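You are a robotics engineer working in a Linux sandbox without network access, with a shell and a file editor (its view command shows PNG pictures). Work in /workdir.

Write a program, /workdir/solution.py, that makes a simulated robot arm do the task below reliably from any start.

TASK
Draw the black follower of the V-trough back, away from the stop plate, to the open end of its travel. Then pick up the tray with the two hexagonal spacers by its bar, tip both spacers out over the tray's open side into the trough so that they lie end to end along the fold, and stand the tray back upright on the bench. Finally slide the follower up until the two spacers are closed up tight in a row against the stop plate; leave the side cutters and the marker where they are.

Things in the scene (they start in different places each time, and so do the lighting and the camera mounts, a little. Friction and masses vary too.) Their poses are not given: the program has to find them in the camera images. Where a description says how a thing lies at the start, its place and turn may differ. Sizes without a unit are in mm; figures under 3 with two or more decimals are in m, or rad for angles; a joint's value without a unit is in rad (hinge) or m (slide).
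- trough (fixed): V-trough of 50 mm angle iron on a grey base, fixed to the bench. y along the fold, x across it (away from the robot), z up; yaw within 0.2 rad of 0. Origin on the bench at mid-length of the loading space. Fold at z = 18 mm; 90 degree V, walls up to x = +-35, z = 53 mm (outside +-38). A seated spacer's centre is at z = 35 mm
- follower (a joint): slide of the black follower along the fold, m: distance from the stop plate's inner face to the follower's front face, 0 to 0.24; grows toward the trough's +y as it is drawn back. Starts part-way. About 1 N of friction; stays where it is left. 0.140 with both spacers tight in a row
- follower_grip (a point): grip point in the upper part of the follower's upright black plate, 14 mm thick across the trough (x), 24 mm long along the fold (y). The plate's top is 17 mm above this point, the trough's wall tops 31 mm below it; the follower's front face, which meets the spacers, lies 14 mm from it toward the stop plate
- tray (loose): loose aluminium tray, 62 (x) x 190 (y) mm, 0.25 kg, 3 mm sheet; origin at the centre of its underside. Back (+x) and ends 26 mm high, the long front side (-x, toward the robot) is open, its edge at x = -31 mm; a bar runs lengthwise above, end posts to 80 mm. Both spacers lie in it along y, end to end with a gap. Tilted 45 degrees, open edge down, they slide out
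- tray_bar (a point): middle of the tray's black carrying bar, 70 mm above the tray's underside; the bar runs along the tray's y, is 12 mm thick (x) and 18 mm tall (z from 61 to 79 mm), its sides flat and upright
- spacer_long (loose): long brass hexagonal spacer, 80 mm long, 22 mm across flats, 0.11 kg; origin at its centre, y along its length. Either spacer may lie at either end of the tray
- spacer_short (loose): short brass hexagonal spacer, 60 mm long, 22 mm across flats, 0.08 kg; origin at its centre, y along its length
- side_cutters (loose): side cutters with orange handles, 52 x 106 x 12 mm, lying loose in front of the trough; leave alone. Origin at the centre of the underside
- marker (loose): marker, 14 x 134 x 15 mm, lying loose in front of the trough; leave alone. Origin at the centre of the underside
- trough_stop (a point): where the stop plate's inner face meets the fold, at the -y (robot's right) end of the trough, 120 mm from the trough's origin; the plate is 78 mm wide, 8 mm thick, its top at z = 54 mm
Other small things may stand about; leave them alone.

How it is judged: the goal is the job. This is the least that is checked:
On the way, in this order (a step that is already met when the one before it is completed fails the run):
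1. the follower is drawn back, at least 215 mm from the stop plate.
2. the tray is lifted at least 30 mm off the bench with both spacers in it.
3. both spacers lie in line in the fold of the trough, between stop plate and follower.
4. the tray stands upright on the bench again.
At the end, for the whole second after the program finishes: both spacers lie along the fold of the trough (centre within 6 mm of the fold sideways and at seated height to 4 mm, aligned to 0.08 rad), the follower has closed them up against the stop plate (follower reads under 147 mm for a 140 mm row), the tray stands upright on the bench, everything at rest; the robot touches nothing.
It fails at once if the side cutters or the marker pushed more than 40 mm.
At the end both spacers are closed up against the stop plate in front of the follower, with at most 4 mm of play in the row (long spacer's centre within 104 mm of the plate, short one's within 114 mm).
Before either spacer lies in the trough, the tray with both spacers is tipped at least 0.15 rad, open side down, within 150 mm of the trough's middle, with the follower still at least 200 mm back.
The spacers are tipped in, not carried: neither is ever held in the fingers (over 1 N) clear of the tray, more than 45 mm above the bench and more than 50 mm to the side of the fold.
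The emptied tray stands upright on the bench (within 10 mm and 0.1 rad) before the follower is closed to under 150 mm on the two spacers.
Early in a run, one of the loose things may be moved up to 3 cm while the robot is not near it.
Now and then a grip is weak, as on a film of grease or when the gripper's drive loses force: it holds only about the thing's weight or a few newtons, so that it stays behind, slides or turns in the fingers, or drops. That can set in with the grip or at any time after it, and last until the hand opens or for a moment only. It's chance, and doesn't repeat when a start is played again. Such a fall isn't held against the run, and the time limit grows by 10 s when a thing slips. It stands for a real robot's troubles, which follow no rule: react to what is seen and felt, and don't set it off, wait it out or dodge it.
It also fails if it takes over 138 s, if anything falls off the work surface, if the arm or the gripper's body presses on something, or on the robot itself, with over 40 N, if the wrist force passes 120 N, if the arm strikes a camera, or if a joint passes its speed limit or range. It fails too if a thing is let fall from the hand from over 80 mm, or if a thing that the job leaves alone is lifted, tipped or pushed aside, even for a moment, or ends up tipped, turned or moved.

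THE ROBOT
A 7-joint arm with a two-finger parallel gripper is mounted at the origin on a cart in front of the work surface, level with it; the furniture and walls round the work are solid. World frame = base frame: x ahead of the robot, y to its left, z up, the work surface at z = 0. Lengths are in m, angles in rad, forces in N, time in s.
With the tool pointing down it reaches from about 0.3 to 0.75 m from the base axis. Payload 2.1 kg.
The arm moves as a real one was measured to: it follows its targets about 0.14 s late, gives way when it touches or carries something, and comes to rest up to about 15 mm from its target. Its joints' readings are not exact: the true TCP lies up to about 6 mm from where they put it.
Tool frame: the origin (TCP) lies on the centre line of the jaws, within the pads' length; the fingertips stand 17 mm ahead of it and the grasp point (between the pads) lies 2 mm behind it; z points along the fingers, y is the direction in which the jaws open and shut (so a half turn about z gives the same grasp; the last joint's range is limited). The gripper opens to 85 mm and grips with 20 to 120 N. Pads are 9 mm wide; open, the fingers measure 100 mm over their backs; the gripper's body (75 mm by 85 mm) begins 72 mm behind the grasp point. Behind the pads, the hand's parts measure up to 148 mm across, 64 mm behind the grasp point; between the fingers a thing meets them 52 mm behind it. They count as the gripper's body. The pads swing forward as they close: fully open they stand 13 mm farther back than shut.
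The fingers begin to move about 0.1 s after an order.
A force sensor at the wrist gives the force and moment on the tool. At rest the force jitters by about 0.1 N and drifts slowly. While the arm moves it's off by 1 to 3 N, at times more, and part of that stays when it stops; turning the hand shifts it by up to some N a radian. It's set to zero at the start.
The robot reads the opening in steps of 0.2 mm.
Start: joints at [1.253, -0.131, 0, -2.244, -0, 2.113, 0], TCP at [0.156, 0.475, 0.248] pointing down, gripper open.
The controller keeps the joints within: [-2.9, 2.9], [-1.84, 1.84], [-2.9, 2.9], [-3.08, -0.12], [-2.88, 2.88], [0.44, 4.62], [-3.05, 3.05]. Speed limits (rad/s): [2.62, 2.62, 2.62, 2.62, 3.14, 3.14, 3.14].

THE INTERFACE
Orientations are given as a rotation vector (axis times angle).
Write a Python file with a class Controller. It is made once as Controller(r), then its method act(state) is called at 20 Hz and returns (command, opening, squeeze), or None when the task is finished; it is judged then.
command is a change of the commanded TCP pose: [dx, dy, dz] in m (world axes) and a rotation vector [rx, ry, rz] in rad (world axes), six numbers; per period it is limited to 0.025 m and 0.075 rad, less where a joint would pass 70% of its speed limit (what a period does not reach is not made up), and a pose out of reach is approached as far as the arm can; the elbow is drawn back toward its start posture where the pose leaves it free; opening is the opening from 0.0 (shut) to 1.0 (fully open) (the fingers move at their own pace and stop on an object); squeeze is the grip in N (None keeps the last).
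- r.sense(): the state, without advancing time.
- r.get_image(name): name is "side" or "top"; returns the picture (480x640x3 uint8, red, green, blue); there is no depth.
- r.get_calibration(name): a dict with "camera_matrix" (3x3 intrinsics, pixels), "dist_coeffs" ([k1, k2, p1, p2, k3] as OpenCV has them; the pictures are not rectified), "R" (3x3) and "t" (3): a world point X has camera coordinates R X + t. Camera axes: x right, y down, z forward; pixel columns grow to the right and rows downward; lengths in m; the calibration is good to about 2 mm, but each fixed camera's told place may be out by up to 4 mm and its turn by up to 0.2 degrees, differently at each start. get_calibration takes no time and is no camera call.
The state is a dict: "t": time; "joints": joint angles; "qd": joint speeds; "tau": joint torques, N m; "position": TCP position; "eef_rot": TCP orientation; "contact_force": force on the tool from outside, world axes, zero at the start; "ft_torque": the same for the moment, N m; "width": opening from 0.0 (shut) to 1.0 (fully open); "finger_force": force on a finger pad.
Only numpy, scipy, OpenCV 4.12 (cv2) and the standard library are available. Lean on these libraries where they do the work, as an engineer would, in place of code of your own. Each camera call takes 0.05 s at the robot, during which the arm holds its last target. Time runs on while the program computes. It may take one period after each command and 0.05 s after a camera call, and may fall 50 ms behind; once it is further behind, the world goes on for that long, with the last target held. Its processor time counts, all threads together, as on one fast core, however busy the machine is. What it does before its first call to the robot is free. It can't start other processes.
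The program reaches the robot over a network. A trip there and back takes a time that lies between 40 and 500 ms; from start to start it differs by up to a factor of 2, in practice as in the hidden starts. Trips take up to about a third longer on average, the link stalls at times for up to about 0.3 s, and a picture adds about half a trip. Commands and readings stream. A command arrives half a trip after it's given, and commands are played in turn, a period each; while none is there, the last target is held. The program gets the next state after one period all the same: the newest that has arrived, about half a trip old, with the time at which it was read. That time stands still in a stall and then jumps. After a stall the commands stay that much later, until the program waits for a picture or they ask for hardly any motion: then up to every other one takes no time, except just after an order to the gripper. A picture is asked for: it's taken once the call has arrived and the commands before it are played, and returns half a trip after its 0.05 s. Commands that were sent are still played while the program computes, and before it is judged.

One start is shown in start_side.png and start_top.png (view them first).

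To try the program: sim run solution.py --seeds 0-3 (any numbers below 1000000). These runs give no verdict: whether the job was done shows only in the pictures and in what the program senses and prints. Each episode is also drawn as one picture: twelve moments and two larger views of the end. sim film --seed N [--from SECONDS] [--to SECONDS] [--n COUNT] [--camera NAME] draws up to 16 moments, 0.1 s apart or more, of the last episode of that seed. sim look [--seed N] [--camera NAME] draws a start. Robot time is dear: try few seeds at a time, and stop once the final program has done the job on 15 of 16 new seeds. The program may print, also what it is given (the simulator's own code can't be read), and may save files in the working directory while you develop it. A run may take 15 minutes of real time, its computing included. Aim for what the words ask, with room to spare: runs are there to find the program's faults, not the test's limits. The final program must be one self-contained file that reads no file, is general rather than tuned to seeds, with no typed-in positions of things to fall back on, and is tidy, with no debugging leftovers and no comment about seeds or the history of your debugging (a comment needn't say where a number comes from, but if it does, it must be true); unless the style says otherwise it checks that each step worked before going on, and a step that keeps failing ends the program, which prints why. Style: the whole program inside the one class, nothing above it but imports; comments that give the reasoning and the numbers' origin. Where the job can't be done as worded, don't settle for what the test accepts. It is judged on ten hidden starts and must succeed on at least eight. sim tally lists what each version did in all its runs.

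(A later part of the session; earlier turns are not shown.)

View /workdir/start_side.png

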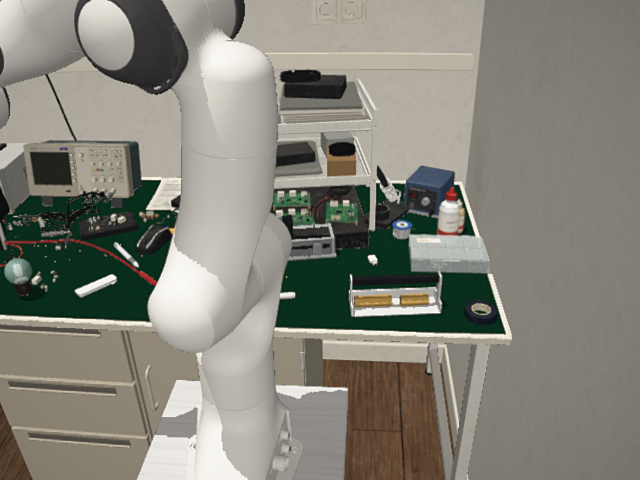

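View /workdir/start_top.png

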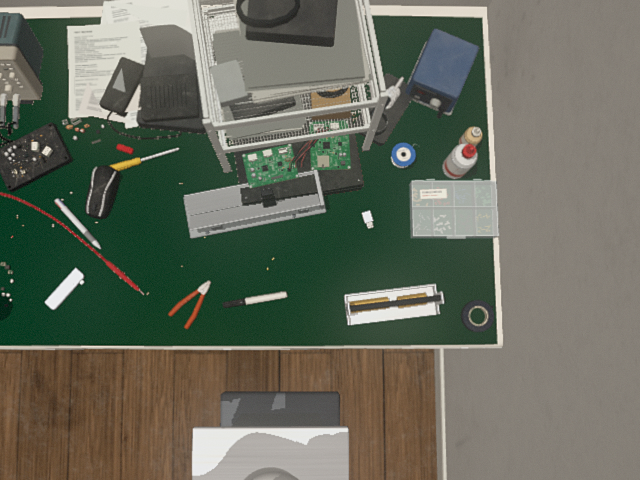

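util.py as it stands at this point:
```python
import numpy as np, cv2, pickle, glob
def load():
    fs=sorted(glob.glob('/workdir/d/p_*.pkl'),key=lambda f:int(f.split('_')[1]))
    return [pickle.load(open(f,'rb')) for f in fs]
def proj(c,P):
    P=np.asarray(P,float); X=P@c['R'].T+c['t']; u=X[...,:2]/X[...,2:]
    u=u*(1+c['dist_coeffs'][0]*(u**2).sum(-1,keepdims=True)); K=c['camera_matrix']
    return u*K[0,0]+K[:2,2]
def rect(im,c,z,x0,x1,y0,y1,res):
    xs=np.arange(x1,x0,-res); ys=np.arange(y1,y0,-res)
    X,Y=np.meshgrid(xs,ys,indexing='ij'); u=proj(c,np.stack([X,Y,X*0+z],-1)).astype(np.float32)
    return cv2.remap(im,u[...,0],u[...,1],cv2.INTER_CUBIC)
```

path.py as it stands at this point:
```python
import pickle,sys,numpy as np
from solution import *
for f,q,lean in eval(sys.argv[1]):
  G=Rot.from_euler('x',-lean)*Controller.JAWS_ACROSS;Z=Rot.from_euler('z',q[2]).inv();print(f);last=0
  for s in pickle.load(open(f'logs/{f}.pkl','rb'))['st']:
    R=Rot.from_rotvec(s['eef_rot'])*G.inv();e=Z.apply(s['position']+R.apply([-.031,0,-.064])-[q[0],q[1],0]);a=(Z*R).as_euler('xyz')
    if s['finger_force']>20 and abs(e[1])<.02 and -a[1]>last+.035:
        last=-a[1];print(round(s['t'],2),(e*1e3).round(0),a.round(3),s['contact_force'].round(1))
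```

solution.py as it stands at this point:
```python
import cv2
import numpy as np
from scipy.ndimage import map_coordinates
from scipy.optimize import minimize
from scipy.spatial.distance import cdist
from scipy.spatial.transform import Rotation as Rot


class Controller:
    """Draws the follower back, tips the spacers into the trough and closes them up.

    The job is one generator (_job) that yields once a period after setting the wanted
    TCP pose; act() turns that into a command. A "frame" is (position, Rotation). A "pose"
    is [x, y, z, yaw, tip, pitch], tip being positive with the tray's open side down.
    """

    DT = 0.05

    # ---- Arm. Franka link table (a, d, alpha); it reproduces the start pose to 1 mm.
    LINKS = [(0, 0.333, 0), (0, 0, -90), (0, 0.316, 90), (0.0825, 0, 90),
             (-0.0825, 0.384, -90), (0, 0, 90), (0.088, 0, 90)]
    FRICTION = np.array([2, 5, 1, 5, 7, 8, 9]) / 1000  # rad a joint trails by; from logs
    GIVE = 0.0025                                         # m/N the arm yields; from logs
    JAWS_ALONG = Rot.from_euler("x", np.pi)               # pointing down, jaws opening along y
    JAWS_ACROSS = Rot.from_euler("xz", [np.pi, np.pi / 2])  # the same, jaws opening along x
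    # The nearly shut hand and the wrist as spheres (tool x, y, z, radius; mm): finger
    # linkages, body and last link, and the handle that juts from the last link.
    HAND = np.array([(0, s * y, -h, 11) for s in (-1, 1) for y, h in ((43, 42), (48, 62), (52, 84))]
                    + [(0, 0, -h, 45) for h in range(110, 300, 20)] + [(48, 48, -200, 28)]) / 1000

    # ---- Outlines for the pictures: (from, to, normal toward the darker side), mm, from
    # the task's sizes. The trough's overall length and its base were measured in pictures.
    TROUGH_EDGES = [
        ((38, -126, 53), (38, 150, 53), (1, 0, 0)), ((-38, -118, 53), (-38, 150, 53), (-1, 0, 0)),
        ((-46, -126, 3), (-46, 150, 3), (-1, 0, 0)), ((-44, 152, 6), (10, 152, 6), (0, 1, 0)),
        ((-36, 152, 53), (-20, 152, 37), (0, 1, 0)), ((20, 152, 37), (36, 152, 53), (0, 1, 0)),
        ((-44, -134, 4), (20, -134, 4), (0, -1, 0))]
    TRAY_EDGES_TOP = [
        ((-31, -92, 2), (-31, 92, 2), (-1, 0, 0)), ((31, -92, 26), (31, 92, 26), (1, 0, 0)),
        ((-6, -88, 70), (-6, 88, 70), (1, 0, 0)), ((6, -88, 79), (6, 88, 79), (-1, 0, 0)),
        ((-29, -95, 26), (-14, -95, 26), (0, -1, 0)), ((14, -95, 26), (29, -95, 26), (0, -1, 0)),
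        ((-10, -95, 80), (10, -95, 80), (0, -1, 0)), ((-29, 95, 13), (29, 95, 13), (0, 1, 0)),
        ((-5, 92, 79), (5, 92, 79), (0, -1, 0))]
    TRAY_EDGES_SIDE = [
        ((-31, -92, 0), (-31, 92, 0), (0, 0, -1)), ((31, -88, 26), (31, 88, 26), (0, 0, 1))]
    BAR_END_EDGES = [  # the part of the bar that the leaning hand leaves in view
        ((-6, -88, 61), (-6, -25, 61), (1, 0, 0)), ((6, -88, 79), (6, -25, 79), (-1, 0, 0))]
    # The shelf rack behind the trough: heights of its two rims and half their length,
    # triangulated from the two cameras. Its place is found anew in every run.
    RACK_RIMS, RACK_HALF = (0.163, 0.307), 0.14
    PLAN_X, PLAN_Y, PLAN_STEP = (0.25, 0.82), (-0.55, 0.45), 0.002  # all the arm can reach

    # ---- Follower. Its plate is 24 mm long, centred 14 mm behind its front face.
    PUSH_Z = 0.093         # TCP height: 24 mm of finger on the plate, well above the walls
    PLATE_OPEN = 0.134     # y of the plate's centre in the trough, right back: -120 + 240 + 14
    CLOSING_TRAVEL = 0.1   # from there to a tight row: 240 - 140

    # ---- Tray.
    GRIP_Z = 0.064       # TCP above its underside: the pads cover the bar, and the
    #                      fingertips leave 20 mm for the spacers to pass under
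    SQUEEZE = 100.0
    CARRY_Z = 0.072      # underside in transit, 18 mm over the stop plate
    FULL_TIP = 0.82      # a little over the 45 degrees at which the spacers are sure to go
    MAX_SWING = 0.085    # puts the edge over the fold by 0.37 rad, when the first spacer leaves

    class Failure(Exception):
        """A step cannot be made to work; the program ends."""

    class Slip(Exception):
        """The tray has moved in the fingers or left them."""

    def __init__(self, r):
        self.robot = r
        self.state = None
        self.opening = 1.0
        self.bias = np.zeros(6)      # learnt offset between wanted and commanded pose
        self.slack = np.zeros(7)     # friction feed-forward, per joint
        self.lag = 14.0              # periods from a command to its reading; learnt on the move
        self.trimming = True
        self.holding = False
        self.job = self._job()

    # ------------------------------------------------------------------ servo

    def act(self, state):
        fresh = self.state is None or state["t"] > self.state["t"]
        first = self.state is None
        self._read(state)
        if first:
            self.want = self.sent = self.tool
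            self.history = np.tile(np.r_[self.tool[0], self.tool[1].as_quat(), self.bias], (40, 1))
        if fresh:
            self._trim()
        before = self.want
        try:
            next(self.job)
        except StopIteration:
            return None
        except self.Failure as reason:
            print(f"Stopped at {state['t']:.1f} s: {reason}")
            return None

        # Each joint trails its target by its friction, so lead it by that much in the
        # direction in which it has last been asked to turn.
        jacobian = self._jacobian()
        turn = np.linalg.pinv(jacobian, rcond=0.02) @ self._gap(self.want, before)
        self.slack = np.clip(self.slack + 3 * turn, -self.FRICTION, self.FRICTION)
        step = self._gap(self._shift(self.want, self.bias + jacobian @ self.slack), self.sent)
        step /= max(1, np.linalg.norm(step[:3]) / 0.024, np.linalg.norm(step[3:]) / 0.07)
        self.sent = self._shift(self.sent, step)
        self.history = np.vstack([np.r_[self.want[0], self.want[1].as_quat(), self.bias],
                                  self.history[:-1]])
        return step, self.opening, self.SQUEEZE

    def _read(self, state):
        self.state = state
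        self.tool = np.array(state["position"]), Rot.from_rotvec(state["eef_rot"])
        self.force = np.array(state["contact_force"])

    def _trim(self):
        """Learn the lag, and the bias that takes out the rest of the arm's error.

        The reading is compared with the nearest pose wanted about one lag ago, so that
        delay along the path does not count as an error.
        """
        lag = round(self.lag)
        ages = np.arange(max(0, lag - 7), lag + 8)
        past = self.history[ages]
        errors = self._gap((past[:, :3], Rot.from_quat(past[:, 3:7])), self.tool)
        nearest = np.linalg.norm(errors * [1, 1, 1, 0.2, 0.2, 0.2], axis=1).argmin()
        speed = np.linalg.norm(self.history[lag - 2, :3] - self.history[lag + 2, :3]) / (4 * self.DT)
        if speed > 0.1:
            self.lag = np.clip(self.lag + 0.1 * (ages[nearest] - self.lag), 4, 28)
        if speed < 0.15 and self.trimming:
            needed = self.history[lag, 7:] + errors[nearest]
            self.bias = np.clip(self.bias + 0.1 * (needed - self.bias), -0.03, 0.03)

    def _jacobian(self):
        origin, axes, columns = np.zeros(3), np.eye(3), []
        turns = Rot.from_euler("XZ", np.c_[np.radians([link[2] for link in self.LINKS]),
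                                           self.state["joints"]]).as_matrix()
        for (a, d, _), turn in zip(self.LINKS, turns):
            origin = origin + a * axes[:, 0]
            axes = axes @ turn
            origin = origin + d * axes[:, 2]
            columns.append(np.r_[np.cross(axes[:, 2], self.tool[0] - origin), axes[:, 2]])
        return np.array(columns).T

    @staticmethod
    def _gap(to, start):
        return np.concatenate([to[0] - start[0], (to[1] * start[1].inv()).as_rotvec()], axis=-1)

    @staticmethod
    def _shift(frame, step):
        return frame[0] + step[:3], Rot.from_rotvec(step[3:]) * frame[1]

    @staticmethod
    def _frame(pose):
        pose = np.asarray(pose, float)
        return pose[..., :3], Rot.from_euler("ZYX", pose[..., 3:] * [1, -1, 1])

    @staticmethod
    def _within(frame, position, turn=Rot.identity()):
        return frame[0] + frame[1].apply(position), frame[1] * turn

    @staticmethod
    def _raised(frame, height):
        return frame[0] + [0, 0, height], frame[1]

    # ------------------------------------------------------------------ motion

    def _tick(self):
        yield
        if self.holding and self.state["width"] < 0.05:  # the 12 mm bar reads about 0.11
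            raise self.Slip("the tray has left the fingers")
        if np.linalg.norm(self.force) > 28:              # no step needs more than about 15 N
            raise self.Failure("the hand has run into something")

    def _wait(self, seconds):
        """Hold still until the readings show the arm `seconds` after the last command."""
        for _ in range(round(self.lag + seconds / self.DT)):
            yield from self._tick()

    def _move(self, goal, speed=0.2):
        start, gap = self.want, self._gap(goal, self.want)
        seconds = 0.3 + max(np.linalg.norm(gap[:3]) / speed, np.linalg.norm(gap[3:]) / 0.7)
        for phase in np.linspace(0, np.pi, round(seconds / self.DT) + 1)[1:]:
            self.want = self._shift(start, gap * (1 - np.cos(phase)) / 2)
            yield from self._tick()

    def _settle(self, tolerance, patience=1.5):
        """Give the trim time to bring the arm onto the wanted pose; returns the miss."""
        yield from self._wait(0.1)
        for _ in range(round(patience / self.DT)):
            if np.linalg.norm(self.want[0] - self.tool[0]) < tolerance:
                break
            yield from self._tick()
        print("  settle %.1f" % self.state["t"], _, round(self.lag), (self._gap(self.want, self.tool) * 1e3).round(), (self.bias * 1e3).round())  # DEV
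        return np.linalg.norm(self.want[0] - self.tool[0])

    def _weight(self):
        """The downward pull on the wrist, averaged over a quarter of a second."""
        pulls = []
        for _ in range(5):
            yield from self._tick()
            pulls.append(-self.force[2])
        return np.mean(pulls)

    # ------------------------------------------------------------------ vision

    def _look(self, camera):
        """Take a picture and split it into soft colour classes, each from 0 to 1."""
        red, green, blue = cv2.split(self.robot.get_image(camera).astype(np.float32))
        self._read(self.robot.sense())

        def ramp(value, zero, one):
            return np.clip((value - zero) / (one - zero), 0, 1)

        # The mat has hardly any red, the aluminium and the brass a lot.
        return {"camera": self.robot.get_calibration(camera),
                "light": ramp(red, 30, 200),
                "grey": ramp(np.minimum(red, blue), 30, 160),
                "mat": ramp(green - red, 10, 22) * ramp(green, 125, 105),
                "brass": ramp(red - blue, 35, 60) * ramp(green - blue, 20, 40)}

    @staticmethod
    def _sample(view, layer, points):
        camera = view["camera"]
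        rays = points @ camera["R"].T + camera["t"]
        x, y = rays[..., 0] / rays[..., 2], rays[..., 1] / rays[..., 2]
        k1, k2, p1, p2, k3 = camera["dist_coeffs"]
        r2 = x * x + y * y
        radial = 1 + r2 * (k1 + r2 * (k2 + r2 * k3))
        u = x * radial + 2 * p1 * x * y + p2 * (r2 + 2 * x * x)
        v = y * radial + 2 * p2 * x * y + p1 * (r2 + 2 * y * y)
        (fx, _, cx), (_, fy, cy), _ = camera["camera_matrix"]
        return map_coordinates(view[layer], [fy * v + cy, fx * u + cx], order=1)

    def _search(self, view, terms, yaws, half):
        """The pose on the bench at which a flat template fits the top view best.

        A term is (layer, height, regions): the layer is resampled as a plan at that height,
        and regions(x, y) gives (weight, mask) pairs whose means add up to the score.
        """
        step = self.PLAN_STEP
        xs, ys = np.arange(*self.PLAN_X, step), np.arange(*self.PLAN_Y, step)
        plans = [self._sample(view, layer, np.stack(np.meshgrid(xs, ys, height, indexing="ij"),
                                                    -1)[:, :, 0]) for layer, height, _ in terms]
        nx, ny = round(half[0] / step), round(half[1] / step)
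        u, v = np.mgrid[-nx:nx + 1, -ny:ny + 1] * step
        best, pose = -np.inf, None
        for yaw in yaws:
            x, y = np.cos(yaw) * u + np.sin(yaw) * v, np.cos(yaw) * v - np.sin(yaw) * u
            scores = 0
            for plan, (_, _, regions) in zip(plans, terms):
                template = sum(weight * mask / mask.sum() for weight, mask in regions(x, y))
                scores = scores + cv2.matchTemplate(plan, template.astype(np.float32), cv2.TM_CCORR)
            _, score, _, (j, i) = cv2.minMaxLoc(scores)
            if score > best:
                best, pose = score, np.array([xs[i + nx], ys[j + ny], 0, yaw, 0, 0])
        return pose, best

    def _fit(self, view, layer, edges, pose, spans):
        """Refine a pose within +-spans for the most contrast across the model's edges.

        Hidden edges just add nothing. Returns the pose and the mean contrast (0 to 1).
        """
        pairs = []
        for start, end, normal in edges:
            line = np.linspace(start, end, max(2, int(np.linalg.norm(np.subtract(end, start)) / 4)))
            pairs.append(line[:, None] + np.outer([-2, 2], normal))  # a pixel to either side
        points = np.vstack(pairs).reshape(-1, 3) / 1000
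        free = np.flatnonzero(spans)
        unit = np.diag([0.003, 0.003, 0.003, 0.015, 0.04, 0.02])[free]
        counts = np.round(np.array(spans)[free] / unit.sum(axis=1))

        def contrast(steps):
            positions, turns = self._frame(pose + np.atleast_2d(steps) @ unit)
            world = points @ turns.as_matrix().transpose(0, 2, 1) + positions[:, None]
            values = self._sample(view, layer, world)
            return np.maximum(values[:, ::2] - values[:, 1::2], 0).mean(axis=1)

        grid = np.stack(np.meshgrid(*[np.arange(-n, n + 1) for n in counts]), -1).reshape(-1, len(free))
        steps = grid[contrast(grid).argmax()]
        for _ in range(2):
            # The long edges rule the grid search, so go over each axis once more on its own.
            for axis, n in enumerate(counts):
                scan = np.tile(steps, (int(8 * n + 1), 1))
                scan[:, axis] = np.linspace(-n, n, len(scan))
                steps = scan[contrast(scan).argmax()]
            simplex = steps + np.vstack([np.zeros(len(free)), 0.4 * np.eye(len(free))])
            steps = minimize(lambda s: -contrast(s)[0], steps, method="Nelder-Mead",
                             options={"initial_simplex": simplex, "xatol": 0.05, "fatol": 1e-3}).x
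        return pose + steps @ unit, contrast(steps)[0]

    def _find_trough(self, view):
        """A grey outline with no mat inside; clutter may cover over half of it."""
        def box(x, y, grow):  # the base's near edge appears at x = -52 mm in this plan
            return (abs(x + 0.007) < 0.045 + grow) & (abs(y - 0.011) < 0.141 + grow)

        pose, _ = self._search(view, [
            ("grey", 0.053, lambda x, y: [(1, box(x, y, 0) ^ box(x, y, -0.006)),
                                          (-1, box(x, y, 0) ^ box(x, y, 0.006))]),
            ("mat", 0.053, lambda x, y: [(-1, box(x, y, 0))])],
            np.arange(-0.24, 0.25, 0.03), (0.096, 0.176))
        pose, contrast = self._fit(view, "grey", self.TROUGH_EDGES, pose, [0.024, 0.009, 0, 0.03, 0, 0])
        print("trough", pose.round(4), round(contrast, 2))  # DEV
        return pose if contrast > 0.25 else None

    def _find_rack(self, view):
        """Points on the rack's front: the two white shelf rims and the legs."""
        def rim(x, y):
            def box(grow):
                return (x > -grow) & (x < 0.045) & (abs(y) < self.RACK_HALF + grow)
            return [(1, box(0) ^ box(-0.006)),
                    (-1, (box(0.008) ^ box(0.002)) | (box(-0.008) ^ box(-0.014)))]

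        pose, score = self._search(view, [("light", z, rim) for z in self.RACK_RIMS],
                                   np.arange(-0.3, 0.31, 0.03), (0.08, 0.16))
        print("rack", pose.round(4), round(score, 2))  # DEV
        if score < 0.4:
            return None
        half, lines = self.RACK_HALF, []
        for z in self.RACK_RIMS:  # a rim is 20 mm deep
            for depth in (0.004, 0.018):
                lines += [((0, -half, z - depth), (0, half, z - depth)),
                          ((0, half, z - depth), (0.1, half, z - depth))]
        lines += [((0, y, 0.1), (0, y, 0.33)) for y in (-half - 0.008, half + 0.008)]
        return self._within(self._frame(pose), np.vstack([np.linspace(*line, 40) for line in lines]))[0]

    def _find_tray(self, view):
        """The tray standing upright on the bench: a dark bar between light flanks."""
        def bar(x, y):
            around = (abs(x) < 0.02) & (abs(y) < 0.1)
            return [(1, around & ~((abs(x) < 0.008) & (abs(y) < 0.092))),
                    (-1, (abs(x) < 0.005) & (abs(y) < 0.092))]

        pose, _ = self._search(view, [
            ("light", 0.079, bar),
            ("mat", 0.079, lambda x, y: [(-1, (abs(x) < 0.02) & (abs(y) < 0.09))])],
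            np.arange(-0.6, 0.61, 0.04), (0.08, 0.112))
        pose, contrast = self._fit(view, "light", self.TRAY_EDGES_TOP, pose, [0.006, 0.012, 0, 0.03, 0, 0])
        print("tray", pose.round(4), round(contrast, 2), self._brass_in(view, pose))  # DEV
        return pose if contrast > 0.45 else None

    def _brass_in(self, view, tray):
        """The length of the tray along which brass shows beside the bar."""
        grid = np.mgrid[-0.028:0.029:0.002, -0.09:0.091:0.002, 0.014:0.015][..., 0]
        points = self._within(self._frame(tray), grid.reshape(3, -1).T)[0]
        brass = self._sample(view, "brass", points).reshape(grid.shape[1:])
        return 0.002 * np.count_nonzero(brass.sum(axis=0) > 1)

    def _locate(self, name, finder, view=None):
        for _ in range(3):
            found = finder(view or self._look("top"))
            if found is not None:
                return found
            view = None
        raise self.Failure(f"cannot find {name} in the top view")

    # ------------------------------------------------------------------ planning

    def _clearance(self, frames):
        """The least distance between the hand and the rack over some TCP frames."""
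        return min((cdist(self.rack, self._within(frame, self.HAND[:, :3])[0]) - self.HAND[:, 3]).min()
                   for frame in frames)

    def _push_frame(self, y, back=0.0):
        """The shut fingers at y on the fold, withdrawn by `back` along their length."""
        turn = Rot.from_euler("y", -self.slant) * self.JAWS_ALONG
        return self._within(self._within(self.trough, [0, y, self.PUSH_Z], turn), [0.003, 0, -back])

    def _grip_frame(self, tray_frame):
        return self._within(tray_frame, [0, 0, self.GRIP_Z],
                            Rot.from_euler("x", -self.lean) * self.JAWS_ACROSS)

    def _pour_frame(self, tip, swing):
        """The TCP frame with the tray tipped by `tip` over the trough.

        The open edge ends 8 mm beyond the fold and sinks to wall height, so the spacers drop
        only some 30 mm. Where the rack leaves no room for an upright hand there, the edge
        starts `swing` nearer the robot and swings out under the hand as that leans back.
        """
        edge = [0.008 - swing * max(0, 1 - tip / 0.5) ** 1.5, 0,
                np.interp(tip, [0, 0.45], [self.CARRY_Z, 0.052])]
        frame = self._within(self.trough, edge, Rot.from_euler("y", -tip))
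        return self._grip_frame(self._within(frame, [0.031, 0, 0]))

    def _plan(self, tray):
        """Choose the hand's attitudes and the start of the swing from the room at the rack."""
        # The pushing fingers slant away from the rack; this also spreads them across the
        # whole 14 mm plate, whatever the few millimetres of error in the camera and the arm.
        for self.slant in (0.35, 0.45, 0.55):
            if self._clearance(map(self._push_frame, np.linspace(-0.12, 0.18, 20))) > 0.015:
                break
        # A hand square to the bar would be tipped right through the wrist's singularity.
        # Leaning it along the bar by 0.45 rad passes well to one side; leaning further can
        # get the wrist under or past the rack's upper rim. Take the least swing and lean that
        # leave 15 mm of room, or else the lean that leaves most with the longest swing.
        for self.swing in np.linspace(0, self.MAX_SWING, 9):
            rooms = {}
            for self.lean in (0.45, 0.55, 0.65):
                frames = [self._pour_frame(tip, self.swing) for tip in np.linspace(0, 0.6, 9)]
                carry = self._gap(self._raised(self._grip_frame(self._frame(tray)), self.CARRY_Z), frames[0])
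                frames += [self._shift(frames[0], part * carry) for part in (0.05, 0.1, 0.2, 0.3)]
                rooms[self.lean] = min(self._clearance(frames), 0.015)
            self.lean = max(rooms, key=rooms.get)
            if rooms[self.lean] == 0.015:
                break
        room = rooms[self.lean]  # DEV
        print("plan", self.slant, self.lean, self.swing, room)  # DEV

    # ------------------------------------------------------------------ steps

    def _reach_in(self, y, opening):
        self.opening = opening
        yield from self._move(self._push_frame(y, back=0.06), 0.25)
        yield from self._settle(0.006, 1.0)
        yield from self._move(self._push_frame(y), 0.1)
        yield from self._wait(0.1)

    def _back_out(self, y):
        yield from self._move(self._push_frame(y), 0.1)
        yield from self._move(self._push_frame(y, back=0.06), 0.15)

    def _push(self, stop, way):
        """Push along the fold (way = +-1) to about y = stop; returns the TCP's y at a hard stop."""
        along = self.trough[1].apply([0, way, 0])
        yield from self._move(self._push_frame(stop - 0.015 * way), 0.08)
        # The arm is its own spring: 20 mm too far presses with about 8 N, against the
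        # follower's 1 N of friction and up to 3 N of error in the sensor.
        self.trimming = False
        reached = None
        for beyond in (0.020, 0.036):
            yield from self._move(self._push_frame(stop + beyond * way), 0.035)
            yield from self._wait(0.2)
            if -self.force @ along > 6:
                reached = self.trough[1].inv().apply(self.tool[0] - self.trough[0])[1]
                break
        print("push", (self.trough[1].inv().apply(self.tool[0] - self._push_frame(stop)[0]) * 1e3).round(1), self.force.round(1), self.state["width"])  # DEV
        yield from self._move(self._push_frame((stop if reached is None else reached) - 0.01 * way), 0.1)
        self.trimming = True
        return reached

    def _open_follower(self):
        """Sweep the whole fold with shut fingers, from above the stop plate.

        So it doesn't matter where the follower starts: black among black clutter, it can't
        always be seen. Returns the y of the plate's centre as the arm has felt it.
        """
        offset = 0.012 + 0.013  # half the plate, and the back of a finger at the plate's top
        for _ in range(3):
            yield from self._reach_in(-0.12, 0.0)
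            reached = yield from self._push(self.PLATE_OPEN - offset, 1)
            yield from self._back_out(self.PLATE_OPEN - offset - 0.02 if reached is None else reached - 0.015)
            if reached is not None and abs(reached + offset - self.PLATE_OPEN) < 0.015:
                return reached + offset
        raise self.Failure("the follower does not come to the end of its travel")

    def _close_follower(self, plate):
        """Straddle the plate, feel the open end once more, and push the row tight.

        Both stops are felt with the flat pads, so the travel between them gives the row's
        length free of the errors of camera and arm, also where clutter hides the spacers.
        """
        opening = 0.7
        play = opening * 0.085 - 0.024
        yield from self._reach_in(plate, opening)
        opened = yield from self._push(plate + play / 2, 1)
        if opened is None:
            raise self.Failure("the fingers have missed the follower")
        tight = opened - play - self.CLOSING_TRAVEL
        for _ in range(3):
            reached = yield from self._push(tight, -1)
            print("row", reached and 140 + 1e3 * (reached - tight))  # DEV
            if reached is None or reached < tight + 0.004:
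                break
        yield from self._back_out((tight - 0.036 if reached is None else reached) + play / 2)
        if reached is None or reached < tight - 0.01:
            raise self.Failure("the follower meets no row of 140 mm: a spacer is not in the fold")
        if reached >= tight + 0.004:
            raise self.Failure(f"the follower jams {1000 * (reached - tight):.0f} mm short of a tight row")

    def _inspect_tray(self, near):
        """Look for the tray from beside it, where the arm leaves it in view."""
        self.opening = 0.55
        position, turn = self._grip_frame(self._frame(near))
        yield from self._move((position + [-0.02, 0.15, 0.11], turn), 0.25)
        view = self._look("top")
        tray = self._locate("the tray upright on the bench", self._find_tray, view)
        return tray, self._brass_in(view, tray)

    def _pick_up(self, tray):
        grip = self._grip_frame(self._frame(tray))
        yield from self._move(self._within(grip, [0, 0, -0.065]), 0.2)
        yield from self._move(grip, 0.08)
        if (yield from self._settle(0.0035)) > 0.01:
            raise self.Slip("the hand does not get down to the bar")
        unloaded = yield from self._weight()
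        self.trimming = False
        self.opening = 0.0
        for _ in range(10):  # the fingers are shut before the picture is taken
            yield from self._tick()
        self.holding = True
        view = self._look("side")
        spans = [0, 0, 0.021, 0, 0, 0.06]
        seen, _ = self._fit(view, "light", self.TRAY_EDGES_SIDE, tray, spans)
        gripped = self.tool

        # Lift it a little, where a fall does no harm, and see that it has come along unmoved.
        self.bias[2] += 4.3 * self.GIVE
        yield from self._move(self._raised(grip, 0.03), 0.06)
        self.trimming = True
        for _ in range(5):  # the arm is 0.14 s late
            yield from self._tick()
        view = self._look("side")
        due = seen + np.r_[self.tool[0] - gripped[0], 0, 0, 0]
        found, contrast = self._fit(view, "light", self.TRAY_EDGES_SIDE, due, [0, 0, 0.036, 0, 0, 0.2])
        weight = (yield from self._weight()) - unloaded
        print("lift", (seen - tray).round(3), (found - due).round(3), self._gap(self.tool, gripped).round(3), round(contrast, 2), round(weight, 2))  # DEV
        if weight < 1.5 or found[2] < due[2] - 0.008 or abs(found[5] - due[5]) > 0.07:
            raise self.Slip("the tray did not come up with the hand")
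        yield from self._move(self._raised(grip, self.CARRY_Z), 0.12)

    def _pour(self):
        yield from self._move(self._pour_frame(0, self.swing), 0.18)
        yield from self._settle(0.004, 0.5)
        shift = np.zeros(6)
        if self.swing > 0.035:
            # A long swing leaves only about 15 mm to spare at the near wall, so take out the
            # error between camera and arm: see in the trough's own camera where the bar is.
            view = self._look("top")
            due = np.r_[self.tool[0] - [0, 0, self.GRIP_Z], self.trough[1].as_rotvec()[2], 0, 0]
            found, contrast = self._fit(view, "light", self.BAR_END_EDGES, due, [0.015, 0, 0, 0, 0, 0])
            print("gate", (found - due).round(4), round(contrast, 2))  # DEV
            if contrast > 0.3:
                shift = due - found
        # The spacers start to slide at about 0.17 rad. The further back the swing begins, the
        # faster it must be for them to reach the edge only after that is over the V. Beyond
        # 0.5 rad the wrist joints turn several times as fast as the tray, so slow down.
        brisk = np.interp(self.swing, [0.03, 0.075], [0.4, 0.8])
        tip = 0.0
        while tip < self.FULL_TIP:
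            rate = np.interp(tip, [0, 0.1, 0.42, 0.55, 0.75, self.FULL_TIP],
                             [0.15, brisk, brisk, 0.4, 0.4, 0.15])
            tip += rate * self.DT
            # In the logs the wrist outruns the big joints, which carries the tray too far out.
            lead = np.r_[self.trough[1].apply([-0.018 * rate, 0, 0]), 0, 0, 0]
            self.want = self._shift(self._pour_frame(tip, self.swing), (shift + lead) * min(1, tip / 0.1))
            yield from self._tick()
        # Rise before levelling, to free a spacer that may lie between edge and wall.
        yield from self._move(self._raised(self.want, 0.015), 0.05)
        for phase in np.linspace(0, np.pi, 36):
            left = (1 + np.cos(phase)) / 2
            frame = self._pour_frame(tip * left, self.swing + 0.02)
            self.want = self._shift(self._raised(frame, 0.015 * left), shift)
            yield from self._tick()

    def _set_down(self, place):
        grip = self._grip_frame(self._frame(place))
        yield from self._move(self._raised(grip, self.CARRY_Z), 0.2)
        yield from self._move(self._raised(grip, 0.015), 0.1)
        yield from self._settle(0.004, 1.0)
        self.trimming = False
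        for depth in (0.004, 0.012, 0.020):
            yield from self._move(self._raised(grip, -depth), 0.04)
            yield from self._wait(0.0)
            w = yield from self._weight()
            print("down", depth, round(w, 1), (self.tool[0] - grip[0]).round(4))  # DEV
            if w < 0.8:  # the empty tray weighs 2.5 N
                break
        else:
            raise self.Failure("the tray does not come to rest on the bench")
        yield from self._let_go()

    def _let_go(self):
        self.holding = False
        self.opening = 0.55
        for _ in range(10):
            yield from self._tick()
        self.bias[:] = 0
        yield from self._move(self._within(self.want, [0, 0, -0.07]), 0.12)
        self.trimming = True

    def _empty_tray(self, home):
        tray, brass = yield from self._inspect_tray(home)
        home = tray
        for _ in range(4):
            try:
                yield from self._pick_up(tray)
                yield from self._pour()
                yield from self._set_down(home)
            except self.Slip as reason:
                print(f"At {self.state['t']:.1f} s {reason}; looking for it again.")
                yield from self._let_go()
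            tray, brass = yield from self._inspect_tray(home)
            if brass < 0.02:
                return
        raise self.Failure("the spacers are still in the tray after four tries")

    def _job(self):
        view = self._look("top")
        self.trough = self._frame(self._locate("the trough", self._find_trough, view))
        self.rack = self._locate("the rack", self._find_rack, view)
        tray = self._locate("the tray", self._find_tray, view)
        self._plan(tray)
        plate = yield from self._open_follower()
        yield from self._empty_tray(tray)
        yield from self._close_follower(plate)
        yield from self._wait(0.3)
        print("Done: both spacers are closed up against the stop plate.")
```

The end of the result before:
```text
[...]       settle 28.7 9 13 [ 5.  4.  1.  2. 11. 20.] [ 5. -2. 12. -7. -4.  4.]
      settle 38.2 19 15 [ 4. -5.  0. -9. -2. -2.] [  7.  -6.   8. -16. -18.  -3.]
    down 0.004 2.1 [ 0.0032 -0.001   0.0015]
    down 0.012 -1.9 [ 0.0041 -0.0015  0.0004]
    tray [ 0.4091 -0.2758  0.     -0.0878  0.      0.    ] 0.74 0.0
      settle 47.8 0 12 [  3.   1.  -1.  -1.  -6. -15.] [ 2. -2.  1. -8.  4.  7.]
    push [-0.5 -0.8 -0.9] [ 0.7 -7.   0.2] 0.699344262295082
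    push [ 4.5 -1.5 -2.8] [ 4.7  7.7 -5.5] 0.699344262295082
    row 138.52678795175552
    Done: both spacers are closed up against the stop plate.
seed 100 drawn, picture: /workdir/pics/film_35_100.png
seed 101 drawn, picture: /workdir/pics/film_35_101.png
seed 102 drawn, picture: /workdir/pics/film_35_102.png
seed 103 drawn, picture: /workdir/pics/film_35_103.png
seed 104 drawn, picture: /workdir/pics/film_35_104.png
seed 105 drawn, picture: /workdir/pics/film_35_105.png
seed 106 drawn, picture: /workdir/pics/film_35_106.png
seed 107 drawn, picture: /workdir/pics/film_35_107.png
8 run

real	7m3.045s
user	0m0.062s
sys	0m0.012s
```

```bash
cd /workdir; cat >> util.py <<'E'
def starts():
    D=[(str(i),d['top'],d['st']) for i,d in enumerate(load())]
    for f in sorted(glob.glob('/workdir/logs/*.pkl')):
        L=pickle.load(open(f,'rb'));D.append((f[-8:-4],L['im'][0][2:],L['st'][0]))
    return D
class FakeR:
    def __init__(s,im,st):s.im=im;s.st=st
    def get_image(s,n):return s.im[0]
    def get_calibration(s,n):return s.im[1]
    def sense(s):return s.st
E
python3 - <<'E' | grep -v ^trough
from solution import *
from util import *
for n,im,st in starts():
  if n in('4','7','15','18','2','2556','2592'):
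    c=Controller(FakeR(im,st));w=c._look('top');f=c._fit
    def spy(v,l,e,p,s): print(n,'coarse',p.round(4));return f(v,l,e,p,s)
    c._fit=spy;q=c._find_trough(w);print(q.round(4))
    for a,b,nn in c.TROUGH_EDGES[3:]:
        o=[]
        for dy in range(-14,15,2):
            P=c._within(c._frame(q),(np.linspace(a,b,10)+[0,dy,0])/1000)[0];N=c._frame(q)[1].apply(nn)*.002
            o.append(np.maximum(c._sample(w,'grey',P-N)-c._sample(w,'grey',P+N),0).mean())
        print('  ',a,np.round(o,1))
E
```

```text
2 coarse [ 0.574  0.03   0.    -0.15   0.     0.   ]
[ 0.5747  0.0316  0.     -0.1636  0.      0.    ]
   (-44, 152, 6) [0.  0.  0.  0.  0.  0.  0.  0.  0.  0.1 0.7 0.8 0.3 0.  0. ]
   (-36, 152, 53) [0.  0.  0.  0.  0.  0.1 0.6 0.8 0.4 0.  0.  0.  0.  0.  0. ]
   (20, 152, 37) [0.  0.  0.  0.  0.  0.1 0.7 0.8 0.3 0.  0.  0.  0.  0.  0. ]
   (-44, -134, 4) [0.  0.  0.  0.  0.  0.  0.2 0.5 0.5 0.4 0.3 0.1 0.  0.  0. ]
4 coarse [0.602 0.138 0.    0.18  0.    0.   ]
[0.6028 0.1473 0.     0.1784 0.     0.    ]
   (-44, 152, 6) [0.  0.  0.  0.  0.  0.  0.3 0.7 0.6 0.2 0.  0.  0.  0.  0. ]
   (-36, 152, 53) [0.  0.  0.2 0.7 0.8 0.2 0.  0.  0.  0.  0.  0.  0.  0.  0. ]
   (20, 152, 37) [0.  0.  0.2 0.8 0.8 0.2 0.  0.  0.  0.  0.  0.  0.  0.  0. ]
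   (-44, -134, 4) [0.  0.  0.  0.1 0.3 0.4 0.5 0.4 0.2 0.  0.  0.  0.  0.1 0.1]
7 coarse [0.636 0.114 0.    0.12  0.    0.   ]
[0.638  0.1212 0.     0.1141 0.     0.    ]
   (-44, 152, 6) [0.  0.  0.  0.  0.  0.  0.1 0.6 0.8 0.4 0.1 0.  0.  0.  0. ]
   (-36, 152, 53) [0.  0.  0.1 0.5 0.9 0.5 0.1 0.  0.  0.  0.  0.  0.  0.  0. ]
   (20, 152, 37) [0.  0.  0.  0.4 0.9 0.6 0.1 0.  0.  0.  0.  0.  0.  0.  0. ]
   (-44, -134, 4) [0.  0.  0.1 0.  0.1 0.3 0.5 0.3 0.1 0.  0.  0.  0.  0.  0. ]
15 coarse [ 0.55   0.086  0.    -0.18   0.     0.   ]
[ 0.5512  0.0925  0.     -0.1799  0.      0.    ]
   (-44, 152, 6) [0.  0.  0.  0.  0.  0.  0.  0.  0.  0.2 0.5 0.5 0.3 0.2 0.1]
   (-36, 152, 53) [0.  0.  0.  0.  0.  0.1 0.6 0.8 0.3 0.  0.  0.  0.  0.  0. ]
   (20, 152, 37) [0.  0.  0.  0.  0.  0.1 0.8 0.9 0.2 0.  0.  0.  0.  0.  0. ]
   (-44, -134, 4) [0.  0.  0.  0.  0.  0.  0.3 0.8 0.5 0.  0.1 0.2 0.1 0.  0. ]
18 coarse [ 0.542  0.028  0.    -0.18   0.     0.   ]
[ 0.5443  0.0366  0.     -0.167   0.      0.    ]
   (-44, 152, 6) [0.  0.  0.  0.  0.  0.  0.4 0.8 0.6 0.1 0.  0.  0.  0.  0. ]
   (-36, 152, 53) [0.  0.  0.3 0.8 0.7 0.1 0.  0.  0.  0.  0.  0.  0.  0.  0. ]
   (20, 152, 37) [0.  0.  0.1 0.8 0.9 0.2 0.  0.  0.  0.  0.  0.  0.  0.  0. ]
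   (-44, -134, 4) [0.  0.  0.  0.2 0.5 0.5 0.4 0.3 0.1 0.  0.  0.  0.  0.  0. ]
2556 coarse [0.584 0.086 0.    0.15  0.    0.   ]
[0.5848 0.0937 0.     0.1431 0.     0.    ]
   (-44, 152, 6) [0.  0.  0.  0.  0.  0.  0.2 0.7 0.7 0.2 0.  0.  0.  0.  0. ]
   (-36, 152, 53) [0.  0.  0.2 0.7 0.8 0.3 0.  0.  0.  0.  0.  0.  0.  0.  0. ]
   (20, 152, 37) [0.  0.  0.1 0.7 0.8 0.3 0.  0.  0.  0.  0.  0.  0.  0.  0. ]
   (-44, -134, 4) [0.  0.  0.  0.1 0.5 0.7 0.4 0.2 0.  0.  0.  0.  0.  0.  0. ]
2592 coarse [0.616 0.11  0.    0.    0.    0.   ]
[ 0.6195  0.1191  0.     -0.      0.      0.    ]
   (-44, 152, 6) [0.  0.  0.  0.  0.  0.  0.2 0.7 0.7 0.3 0.1 0.  0.  0.  0. ]
   (-36, 152, 53) [0.  0.  0.2 0.7 0.8 0.3 0.  0.  0.  0.  0.  0.  0.  0.  0. ]
   (20, 152, 37) [0.  0.  0.2 0.7 0.8 0.3 0.  0.  0.  0.  0.  0.  0.  0.  0. ]
   (-44, -134, 4) [0.  0.  0.  0.1 0.4 0.4 0.4 0.4 0.2 0.  0.  0.  0.  0.  0. ]
```

```bash
cd /workdir; python3 - <<'E'
s=open('solution.py').read()
def sub(a,b):
    global s
    assert a in s,a
    s=s.replace(a,b)
sub("((-44, 152, 6), (10, 152, 6), (0, 1, 0))","((-44, 159, 6), (10, 159, 6), (0, 1, 0))")
sub("((-44, -134, 4), (20, -134, 4)","((-44, -132, 4), (20, -132, 4)")
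sub("[0.024, 0.009, 0, 0.03, 0, 0]","[0.024, 0.012, 0, 0.03, 0, 0]")
sub("(0.020, 0.036)","(0.024, 0.040)");sub("20 mm too far presses with about 8 N","24 mm too far presses with about 9 N");sub("tight - 0.036","tight - 0.04")
sub("        yield from self._settle(0.004, 1.0)\n        self.trimming = False\n        for depth in (0.004, 0.012, 0.020)","        self.trimming = False\n        for depth in (0.008, 0.016, 0.024)")
open('solution.py','w').write(s)
E
python3 - <<'E' | paste - - - -
from solution import *
from util import *
for n,im,st in starts():
    c=Controller(FakeR(im,st));print(n,end=' ');q=c._find_trough(c._look('top'))
E
cat > scan.py <<'E'
import pickle,glob,numpy as np,sys
for f in sorted(glob.glob('logs/*.pkl'))[-int(sys.argv[1]):]:
    L=pickle.load(open(f,'rb'));S=L['st'];g=lambda k:np.array([s[k] for s in S]);ff=g('finger_force');w=g('width')*85;F=g('contact_force');t=g('t')
    k=np.flatnonzero(ff>40)
    if len(k)<9:print(f,'-');continue
    k=np.arange(k[0]+4,k[-1]-3);m=k[(t[k]>t[k[0]]+3)&(t[k]<t[k[-1]]-3)]
    print(f,'held %.1f ff %.0f-%.0f w %.1f-%.1f'%(t[k[-1]]-t[k[0]],ff[k].min(),ff[k].max(),w[k].min(),w[k].max()),'Fxy %.1f Fz max %.1f'%(np.linalg.norm(F[m,:2],axis=1).max(),F[m,2].max()) if len(m) else '')
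E
python3 scan.py 20; python3 path.py "[('221002_2600',[.6598,-.0244,-.0126],.55),('220817_2551',[.6102,.0614,-.1819],.45),('220817_2555',[.5419,.0257,-.0807],.45)]"
```

```text
0 trough [ 0.6489  0.0775  0.     -0.1961  0.      0.    ] 0.61	1 trough [ 0.5896 -0.0053  0.      0.0344  0.      0.    ] 0.7	2 trough [ 0.5746  0.0315  0.     -0.1638  0.      0.    ] 0.69	3 trough [ 0.6402  0.0098  0.     -0.1697  0.      0.    ] 0.59
4 trough [0.6039 0.1407 0.     0.1791 0.     0.    ] 0.67	5 trough [ 0.5898  0.0355  0.     -0.0475  0.      0.    ] 0.61	6 trough [ 0.5839  0.1087  0.     -0.0869  0.      0.    ] 0.71	7 trough [0.6385 0.1159 0.     0.1139 0.     0.    ] 0.69
8 trough [ 0.5719  0.1275  0.     -0.1078  0.      0.    ] 0.75	9 trough [ 0.585  -0.021   0.     -0.1412  0.      0.    ] 0.65	10 trough [ 0.6698 -0.0161  0.      0.1097  0.      0.    ] 0.46	11 trough [ 0.5348  0.0925  0.     -0.1874  0.      0.    ] 0.63
12 trough [ 0.5385  0.1194  0.     -0.1304  0.      0.    ] 0.71	13 trough [ 0.596   0.0504  0.     -0.0962  0.      0.    ] 0.65	14 trough [0.6437 0.0668 0.     0.1467 0.     0.    ] 0.61	15 trough [ 0.551   0.0915  0.     -0.1803  0.      0.    ] 0.68
16 trough [ 0.5517  0.093   0.     -0.0587  0.      0.    ] 0.69	17 trough [ 0.5781  0.0323  0.     -0.0528  0.      0.    ] 0.59	18 trough [ 0.5432  0.0299  0.     -0.1658  0.      0.    ] 0.63	19 trough [ 0.5462  0.1284  0.     -0.1727  0.      0.    ] 0.64
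1569 trough [ 0.5746  0.0315  0.     -0.1638  0.      0.    ] 0.69	1685 trough [ 0.5348  0.0925  0.     -0.1874  0.      0.    ] 0.63	2364 trough [ 0.6527 -0.0253  0.     -0.111   0.      0.    ] 0.5	2363 trough [ 0.6402  0.0098  0.     -0.1697  0.      0.    ] 0.59
2365 trough [ 0.6489  0.0775  0.     -0.1961  0.      0.    ] 0.61	2367 trough [ 0.6698 -0.0161  0.      0.1097  0.      0.    ] 0.46	2551 trough [ 0.6089  0.054   0.     -0.1816  0.      0.    ] 0.54	2553 trough [0.5977 0.0297 0.     0.0375 0.     0.    ] 0.7
2555 trough [ 0.5419  0.0256  0.     -0.0801  0.      0.    ] 0.62	2556 trough [0.5857 0.0874 0.     0.1437 0.     0.    ] 0.69	2584 trough [ 0.5878  0.0754  0.     -0.1479  0.      0.    ] 0.71	2592 trough [ 6.195e-01  1.125e-01  0.000e+00 -3.000e-04  0.000e+00  0.000e+00] 0.66
2600 trough [ 0.6598 -0.0256  0.     -0.0129  0.      0.    ] 0.45	2608 trough [0.5925 0.0028 0.     0.0946 0.     0.    ] 0.63		
logs/218900_1569.pkl held 26.4 ff 79-79 w 9.2-9.2 Fxy 1.5 Fz max -0.6
logs/219345_1685.pkl held 41.1 ff 79-80 w 9.2-9.4 Fxy 2.9 Fz max -1.2
logs/220399_2364.pkl held 16.6 ff 98-99 w 9.2-9.2 Fxy 5.1 Fz max 2.7
logs/220400_2363.pkl held 15.3 ff 98-99 w 9.2-9.2 Fxy 1.5 Fz max -1.3
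logs/220400_2365.pkl held 16.5 ff 98-99 w 9.0-9.0 Fxy 1.7 Fz max -2.3
logs/220400_2367.pkl held 15.0 ff 98-100 w 9.2-9.2 Fxy 2.9 Fz max 1.2
logs/220817_2551.pkl held 18.8 ff 98-99 w 9.0-9.0 Fxy 1.5 Fz max -1.0
logs/220817_2553.pkl held 17.6 ff 98-101 w 9.0-9.0 Fxy 2.4 Fz max -2.0
logs/220817_2555.pkl held 18.0 ff 98-100 w 9.0-9.0 Fxy 1.4 Fz max -1.7
logs/220817_2556.pkl -
logs/220913_2584.pkl held 18.9 ff 98-99 w 9.0-9.0 Fxy 1.4 Fz max -1.6
logs/220992_2592.pkl held 19.0 ff 98-99 w 9.2-9.2 Fxy 1.8 Fz max -2.1
logs/221002_2600.pkl held 19.5 ff 98-99 w 9.0-9.2 Fxy 2.1 Fz max -0.2
logs/221013_2608.pkl held 19.1 ff 98-100 w 9.0-9.2 Fxy 2.3 Fz max -1.1
221002_2600
32.98 [-67.   2.  71.] [ 0.009 -0.039 -0.002] [-0.5 -0.4 -4.9]
33.08 [-55.   2.  70.] [ 0.01  -0.081  0.003] [ 0.1 -0.5 -4.2]
33.17 [-38.   1.  68.] [ 0.006 -0.15   0.008] [-0.2 -0.9 -4.7]
33.27 [-26.  -0.  64.] [ 0.003 -0.211  0.011] [ 0.4 -0.8 -5. ]
33.37 [-17.  -1.  60.] [ 0.001 -0.261  0.012] [-0.1 -0.7 -5.1]
33.46 [-6. -1. 57.] [-0.004 -0.326  0.015] [ 0.2 -0.2 -4.3]
33.51 [ 0. -2. 56.] [-0.007 -0.365  0.017] [ 0.8 -0.1 -4.3]
33.56 [ 6. -2. 54.] [-0.011 -0.405  0.02 ] [-2.   0.5 -0.2]
33.65 [13. -4. 54.] [-0.019 -0.469  0.023] [-1.2  0.6 -1.1]
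33.75 [17. -4. 54.] [-0.021 -0.524  0.024] [-1.1  0.2 -1.3]
33.86 [19. -4. 53.] [-0.023 -0.572  0.025] [-0.6 -0.6 -2.1]
33.96 [19. -3. 52.] [-0.025 -0.616  0.027] [-0.1  0.  -2.7]
34.06 [18. -3. 50.] [-0.026 -0.66   0.026] [-0.5  0.2 -2.8]
34.16 [16. -2. 49.] [-0.023 -0.701  0.024] [-0.6  0.3 -2.4]
34.35 [14.  1. 48.] [-0.005 -0.773  0.013] [ 0.1 -0.  -2.6]
34.52 [13.  1. 49.] [ 0.006 -0.809  0.001] [ 0.3 -0.3 -2.4]
220817_2551
30.35 [-34.   2.  71.] [ 0.008 -0.045 -0.001] [-0.3  0.3 -2.8]
30.46 [-23.   4.  68.] [ 0.008 -0.089  0.005] [ 0.4  0.1 -3.9]
30.56 [-14.   4.  63.] [ 0.004 -0.144  0.008] [ 0.3  0.6 -4.1]
30.63 [-8.  5. 59.] [ 0.001 -0.188  0.01 ] [ 0.3  0.4 -3.9]
30.72 [-3.  5. 56.] [-0.002 -0.237  0.012] [ 0.2  0.7 -3.5]
30.82 [ 4.  4. 53.] [-0.007 -0.299  0.014] [ 0.7 -0.  -3.6]
30.89 [ 7.  4. 52.] [-0.009 -0.34   0.015] [ 0.2  0.1 -3.4]
30.98 [ 9.  3. 50.] [-0.012 -0.384  0.016] [ 0.   0.3 -2.3]
31.06 [12.  2. 50.] [-0.016 -0.434  0.017] [ 0.8  0.2 -2. ]
31.15 [14.  2. 51.] [-0.019 -0.485  0.018] [ 0.2  0.5 -1.4]
31.28 [12.  1. 52.] [-0.019 -0.549  0.017] [-0.2 -0.1 -1.9]
31.38 [11.  1. 53.] [-0.017 -0.592  0.015] [ 0.3  0.4 -1.5]
31.48 [ 9.  1. 54.] [-0.015 -0.628  0.013] [ 0.1  0.4 -1.6]
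31.57 [ 7.  1. 54.] [-0.012 -0.666  0.011] [-0.7  0.3 -1.3]
31.73 [ 4.  2. 53.] [-0.004 -0.707  0.007] [ 0.4 -0.2 -1.6]
31.87 [ 4.  3. 52.] [ 0.008 -0.751  0.001] [-0.1  0.2 -1.8]
32.08 [ 2.  3. 50.] [ 0.017 -0.792 -0.007] [-0.9  0.2 -2. ]
220817_2555
29.22 [16.  4. 69.] [ 0.007 -0.04  -0.002] [ 0.7  0.2 -3.5]
29.37 [18.  5. 64.] [ 0.003 -0.084  0.   ] [ 0.2  0.2 -4.9]
29.47 [17.  5. 61.] [ 0.    -0.12   0.002] [ 0.   0.2 -4.6]
29.58 [16.  4. 59.] [-0.003 -0.165  0.003] [ 0.1  0.3 -3.9]
29.7 [14.  3. 58.] [-0.006 -0.211  0.005] [ 0.2  0.2 -3.9]
29.87 [11.  1. 56.] [-0.01  -0.273  0.006] [ 0.7  0.2 -4.2]
29.97 [ 9.  0. 54.] [-0.011 -0.308  0.006] [-0.2 -0.  -4.1]
30.12 [ 6. -1. 53.] [-0.013 -0.361  0.007] [-0.1  0.2 -2.4]
30.27 [ 5. -1. 54.] [-0.014 -0.422  0.009] [ 0.3 -0.1 -2.5]
30.36 [ 3. -2. 54.] [-0.013 -0.458  0.009] [ 0.2  0.4 -2.6]
30.49 [ 1. -1. 54.] [-0.011 -0.51   0.008] [-0.2  0.2 -2.7]
30.61 [-0. -2. 54.] [-0.009 -0.555  0.007] [-0.1  0.5 -2.7]
30.71 [-1. -2. 53.] [-0.007 -0.593  0.005] [ 0.   0.4 -2.6]
30.81 [-2. -2. 53.] [-0.002 -0.629  0.002] [ 0.3  0.1 -2.8]
30.94 [-4.  0. 51.] [ 0.01  -0.676 -0.003] [-0.6  0.4 -2.2]
31.17 [-5.  1. 48.] [ 0.019 -0.745 -0.012] [-0.3  0.3 -2.7]
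31.68 [ 0.  0. 60.] [ 0.015 -0.782 -0.014] [-0.1  0.2 -2.7]
```

```bash
cd /workdir; python3 - <<'E'
s=open('solution.py').read()
def sub(a,b):
    global s
    assert a in s,a
    s=s.replace(a,b)
sub("np.linspace(0, self.MAX_SWING, 9)","np.linspace(*self.SWINGS, 6)")
sub("    MAX_SWING = 0.085    # puts the edge over the fold by 0.37 rad, when the first spacer leaves\n",
"""    # The shortest swing starts with the tray centred over the V, which would catch it if it
    # slipped. The longest just gets the edge to the fold by 0.37 rad, when a spacer can leave.
    SWINGS = (0.039, 0.085)
""")
sub("if self.swing > 0.035:","if self.swing > self.SWINGS[0]:")
sub("self._raised(self.want, 0.015), 0.05","self._raised(self.want, 0.025), 0.06");sub("0.015 * left","0.015 + 0.01 * left")
open('solution.py','w').write(s)
E
cat > slip.txt <<'E'

_Logged=Controller
class Controller(_Logged):
    _n=None
    def act(s,st):
        if s._n is not None and 0<s._n<_T*20+14 and _FAKE and s.opening==0: st=dict(st,finger_force=99.)
        o=super().act(st)
        if o is None: return o
        if s._n is None and s.holding:
            R=s.trough[1].inv();tip=np.arcsin(s.want[1].apply([0,1,0])[2]);y=R.apply(s.want[0]-s.trough[0])[1];z=s.want[0][2]
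            s._peak=peak=max(getattr(s,'_peak',0),tip)
            if eval(_WHEN): s._n=0;print('SLIP injected',st['t'])
        if s._n is not None:
            s._n+=1
            if s.opening>0: s._n=9999
            if s._n<_T*20: return o[0],.128,o[2]
        return o
E
cat > inj.sh <<'E'
# name seed when T fake
(cat solution.py wrap.txt; echo "_WHEN='$3';_T=$4;_FAKE=$5"; cat slip.txt) > dev_$1.py
sim run dev_$1.py --seeds $2 > out_$1.txt 2>&1
E
bash inj.sh a 102 "y>-.003" 6 1 & bash inj.sh b 107 "tip>.25" 4 1 & bash inj.sh c 101 "tip>.75" 3 1 & bash inj.sh d 103 "y>-.28 and z>.13" 1 1 & wait; tail -n 30 out_?.txt | grep -v settle
```

```text
==> out_a.txt <==
seed 102: ran (57.93 s, 0.68 s of it while the program computed)
  peaks (forces smoothed over 0.04 s; joint_speed as a share of its limit): {'wrist_N': 10.49, 'joint_speed': 0.47}
  printed:
    log 221370_2772
    trough [ 0.5419  0.0256  0.     -0.0801  0.      0.    ] 0.62
    rack [ 0.712 -0.052  0.     0.15   0.     0.   ] 0.73
    tray [ 0.4683 -0.2888  0.      0.164   0.      0.    ] 0.67 0.14200000000000002
    plan 0.35 0.45 0.039 0.015
    push [-5.6 -3.9  0.8] [-3.  -8.4  3.8] -0.0
    tray [ 0.4683 -0.2889  0.      0.1642  0.      0.    ] 0.67 0.14200000000000002
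    lift [ 0.     0.    -0.002  0.     0.    -0.004] [ 0.     0.    -0.001  0.     0.    -0.003] [ 0.002 -0.003  0.025 -0.005  0.005 -0.008] 0.43 3.92
    SLIP injected 27.275
    down 0.008 -1.8 [0.0017 0.0048 0.0013]
    tray [ 0.4749 -0.2894  0.      0.1868  0.      0.    ] 0.61 0.0
    push [-1.3 -0.9 -0.6] [-1.9 -8.8  2.1] 0.699344262295082
    push [ 1.1 -1.5 -1.1] [ 4.9  7.8 -5.2] 0.699344262295082
    row 138.52232950763255
    Done: both spacers are closed up against the stop plate.
seed 102 drawn, picture: /workdir/pics/film_36_102.png
1 run

==> out_b.txt <==
seed 107: ran (57.88 s, 0.83 s of it while the program computed)
  peaks (forces smoothed over 0.04 s; joint_speed as a share of its limit): {'wrist_N': 12.73, 'joint_speed': 0.57}
  printed:
    log 221370_2775
    trough [0.5925 0.0028 0.     0.0946 0.     0.    ] 0.63
    rack [ 0.708 -0.056  0.     0.15   0.     0.   ] 0.76
    tray [ 0.4052 -0.2745  0.     -0.1013  0.      0.    ] 0.72 0.14200000000000002
    plan 0.35 0.45 0.039 0.015
    push [-2.   2.4  0.6] [ 3.8 -6.8  0.1] -0.0
    tray [ 0.4053 -0.2745  0.     -0.1014  0.      0.    ] 0.72 0.14200000000000002
    lift [ 0.     0.     0.     0.     0.    -0.003] [ 0.     0.    -0.001  0.     0.     0.005] [ 0.001 -0.001  0.024 -0.001  0.008 -0.008] 0.67 4.93
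    SLIP injected 29.5667
    down 0.008 -2.1 [-0.0014  0.0063  0.0004]
    tray [ 0.4035 -0.2681  0.     -0.0837  0.      0.    ] 0.74 0.0
    push [-0.6 -0.8 -1.1] [ 1.  -8.9  0.5] 0.699344262295082
    push [ 4.1 -1.7 -2.9] [ 6.7  9.3 -5.9] 0.699344262295082
    row 138.3394341168513
    Done: both spacers are closed up against the stop plate.
seed 107 drawn, picture: /workdir/pics/film_37_107.png
1 run

==> out_c.txt <==
seed 101: ran (58.12 s, 0.7 s of it while the program computed)
  peaks (forces smoothed over 0.04 s; joint_speed as a share of its limit): {'wrist_N': 13.14, 'joint_speed': 0.51}
  printed:
    log 221370_2779
    trough [0.5977 0.0297 0.     0.0375 0.     0.    ] 0.7
    rack [ 0.708 -0.054  0.     0.15   0.     0.   ] 0.82
    tray [ 0.4711 -0.1985  0.      0.442   0.      0.    ] 0.73 0.14400000000000002
    plan 0.35 0.45 0.039 0.015
    push [-7.7 -0.9 -2.6] [ 4.2 -8.2 -2.3] -0.0
    tray [ 0.4711 -0.1986  0.      0.4421  0.      0.    ] 0.73 0.14400000000000002
    lift [ 0.     0.     0.004  0.     0.    -0.005] [0.    0.    0.001 0.    0.    0.011] [ 0.001 -0.002  0.021  0.004  0.013 -0.007] 0.61 5.13
    SLIP injected 30.625
    down 0.008 -2.8 [-0.0018  0.0054  0.0008]
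    tray [ 0.4703 -0.1929  0.      0.4666  0.      0.    ] 0.76 0.0
    push [-1.1 -0.4 -0.8] [ 0.2 -8.4  1.8] 0.699344262295082
    push [ 2.9 -1.6 -1.9] [ 6.6  8.8 -6.9] 0.699344262295082
    row 138.40067993615617
    Done: both spacers are closed up against the stop plate.
seed 101 drawn, picture: /workdir/pics/film_38_101.png
1 run

==> out_d.txt <==
seed 103: ran (63.21 s, 0.46 s of it while the program computed)
  peaks (forces smoothed over 0.04 s; joint_speed as a share of its limit): {'wrist_N': 13.89, 'joint_speed': 0.51}
  printed:
    log 221370_2784
    trough [0.5857 0.0874 0.     0.1437 0.     0.    ] 0.69
    rack [ 0.708 -0.048  0.     0.15   0.     0.   ] 0.82
    tray [ 0.4439 -0.301   0.      0.1697  0.      0.    ] 0.61 0.14200000000000002
    plan 0.35 0.45 0.039 0.015
    push [-2.8 -9.9 -4.1] [  6.5 -11.1  -3.8] -0.0
    tray [ 0.4439 -0.301   0.      0.1703  0.      0.    ] 0.61 0.14200000000000002
    lift [0. 0. 0. 0. 0. 0.] [0.    0.    0.    0.    0.    0.003] [ 0.002 -0.003  0.025 -0.001  0.007 -0.007] 0.48 3.57
    SLIP injected 27.55
    down 0.008 -0.8 [0.0001 0.0071 0.0013]
    tray [ 0.4467 -0.3024  0.      0.188   0.      0.    ] 0.74 0.0
    push [-1.1  0.3 -1.1] [ 0.8 -8.4  0.2] 0.699344262295082
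    push [ 4.9 -1.5 -3.6] [ 3.6  8.2 -5.8] 0.699344262295082
    row 138.54535633767662
    Done: both spacers are closed up against the stop plate.
seed 103 drawn, picture: /workdir/pics/film_39_103.png
1 run
```

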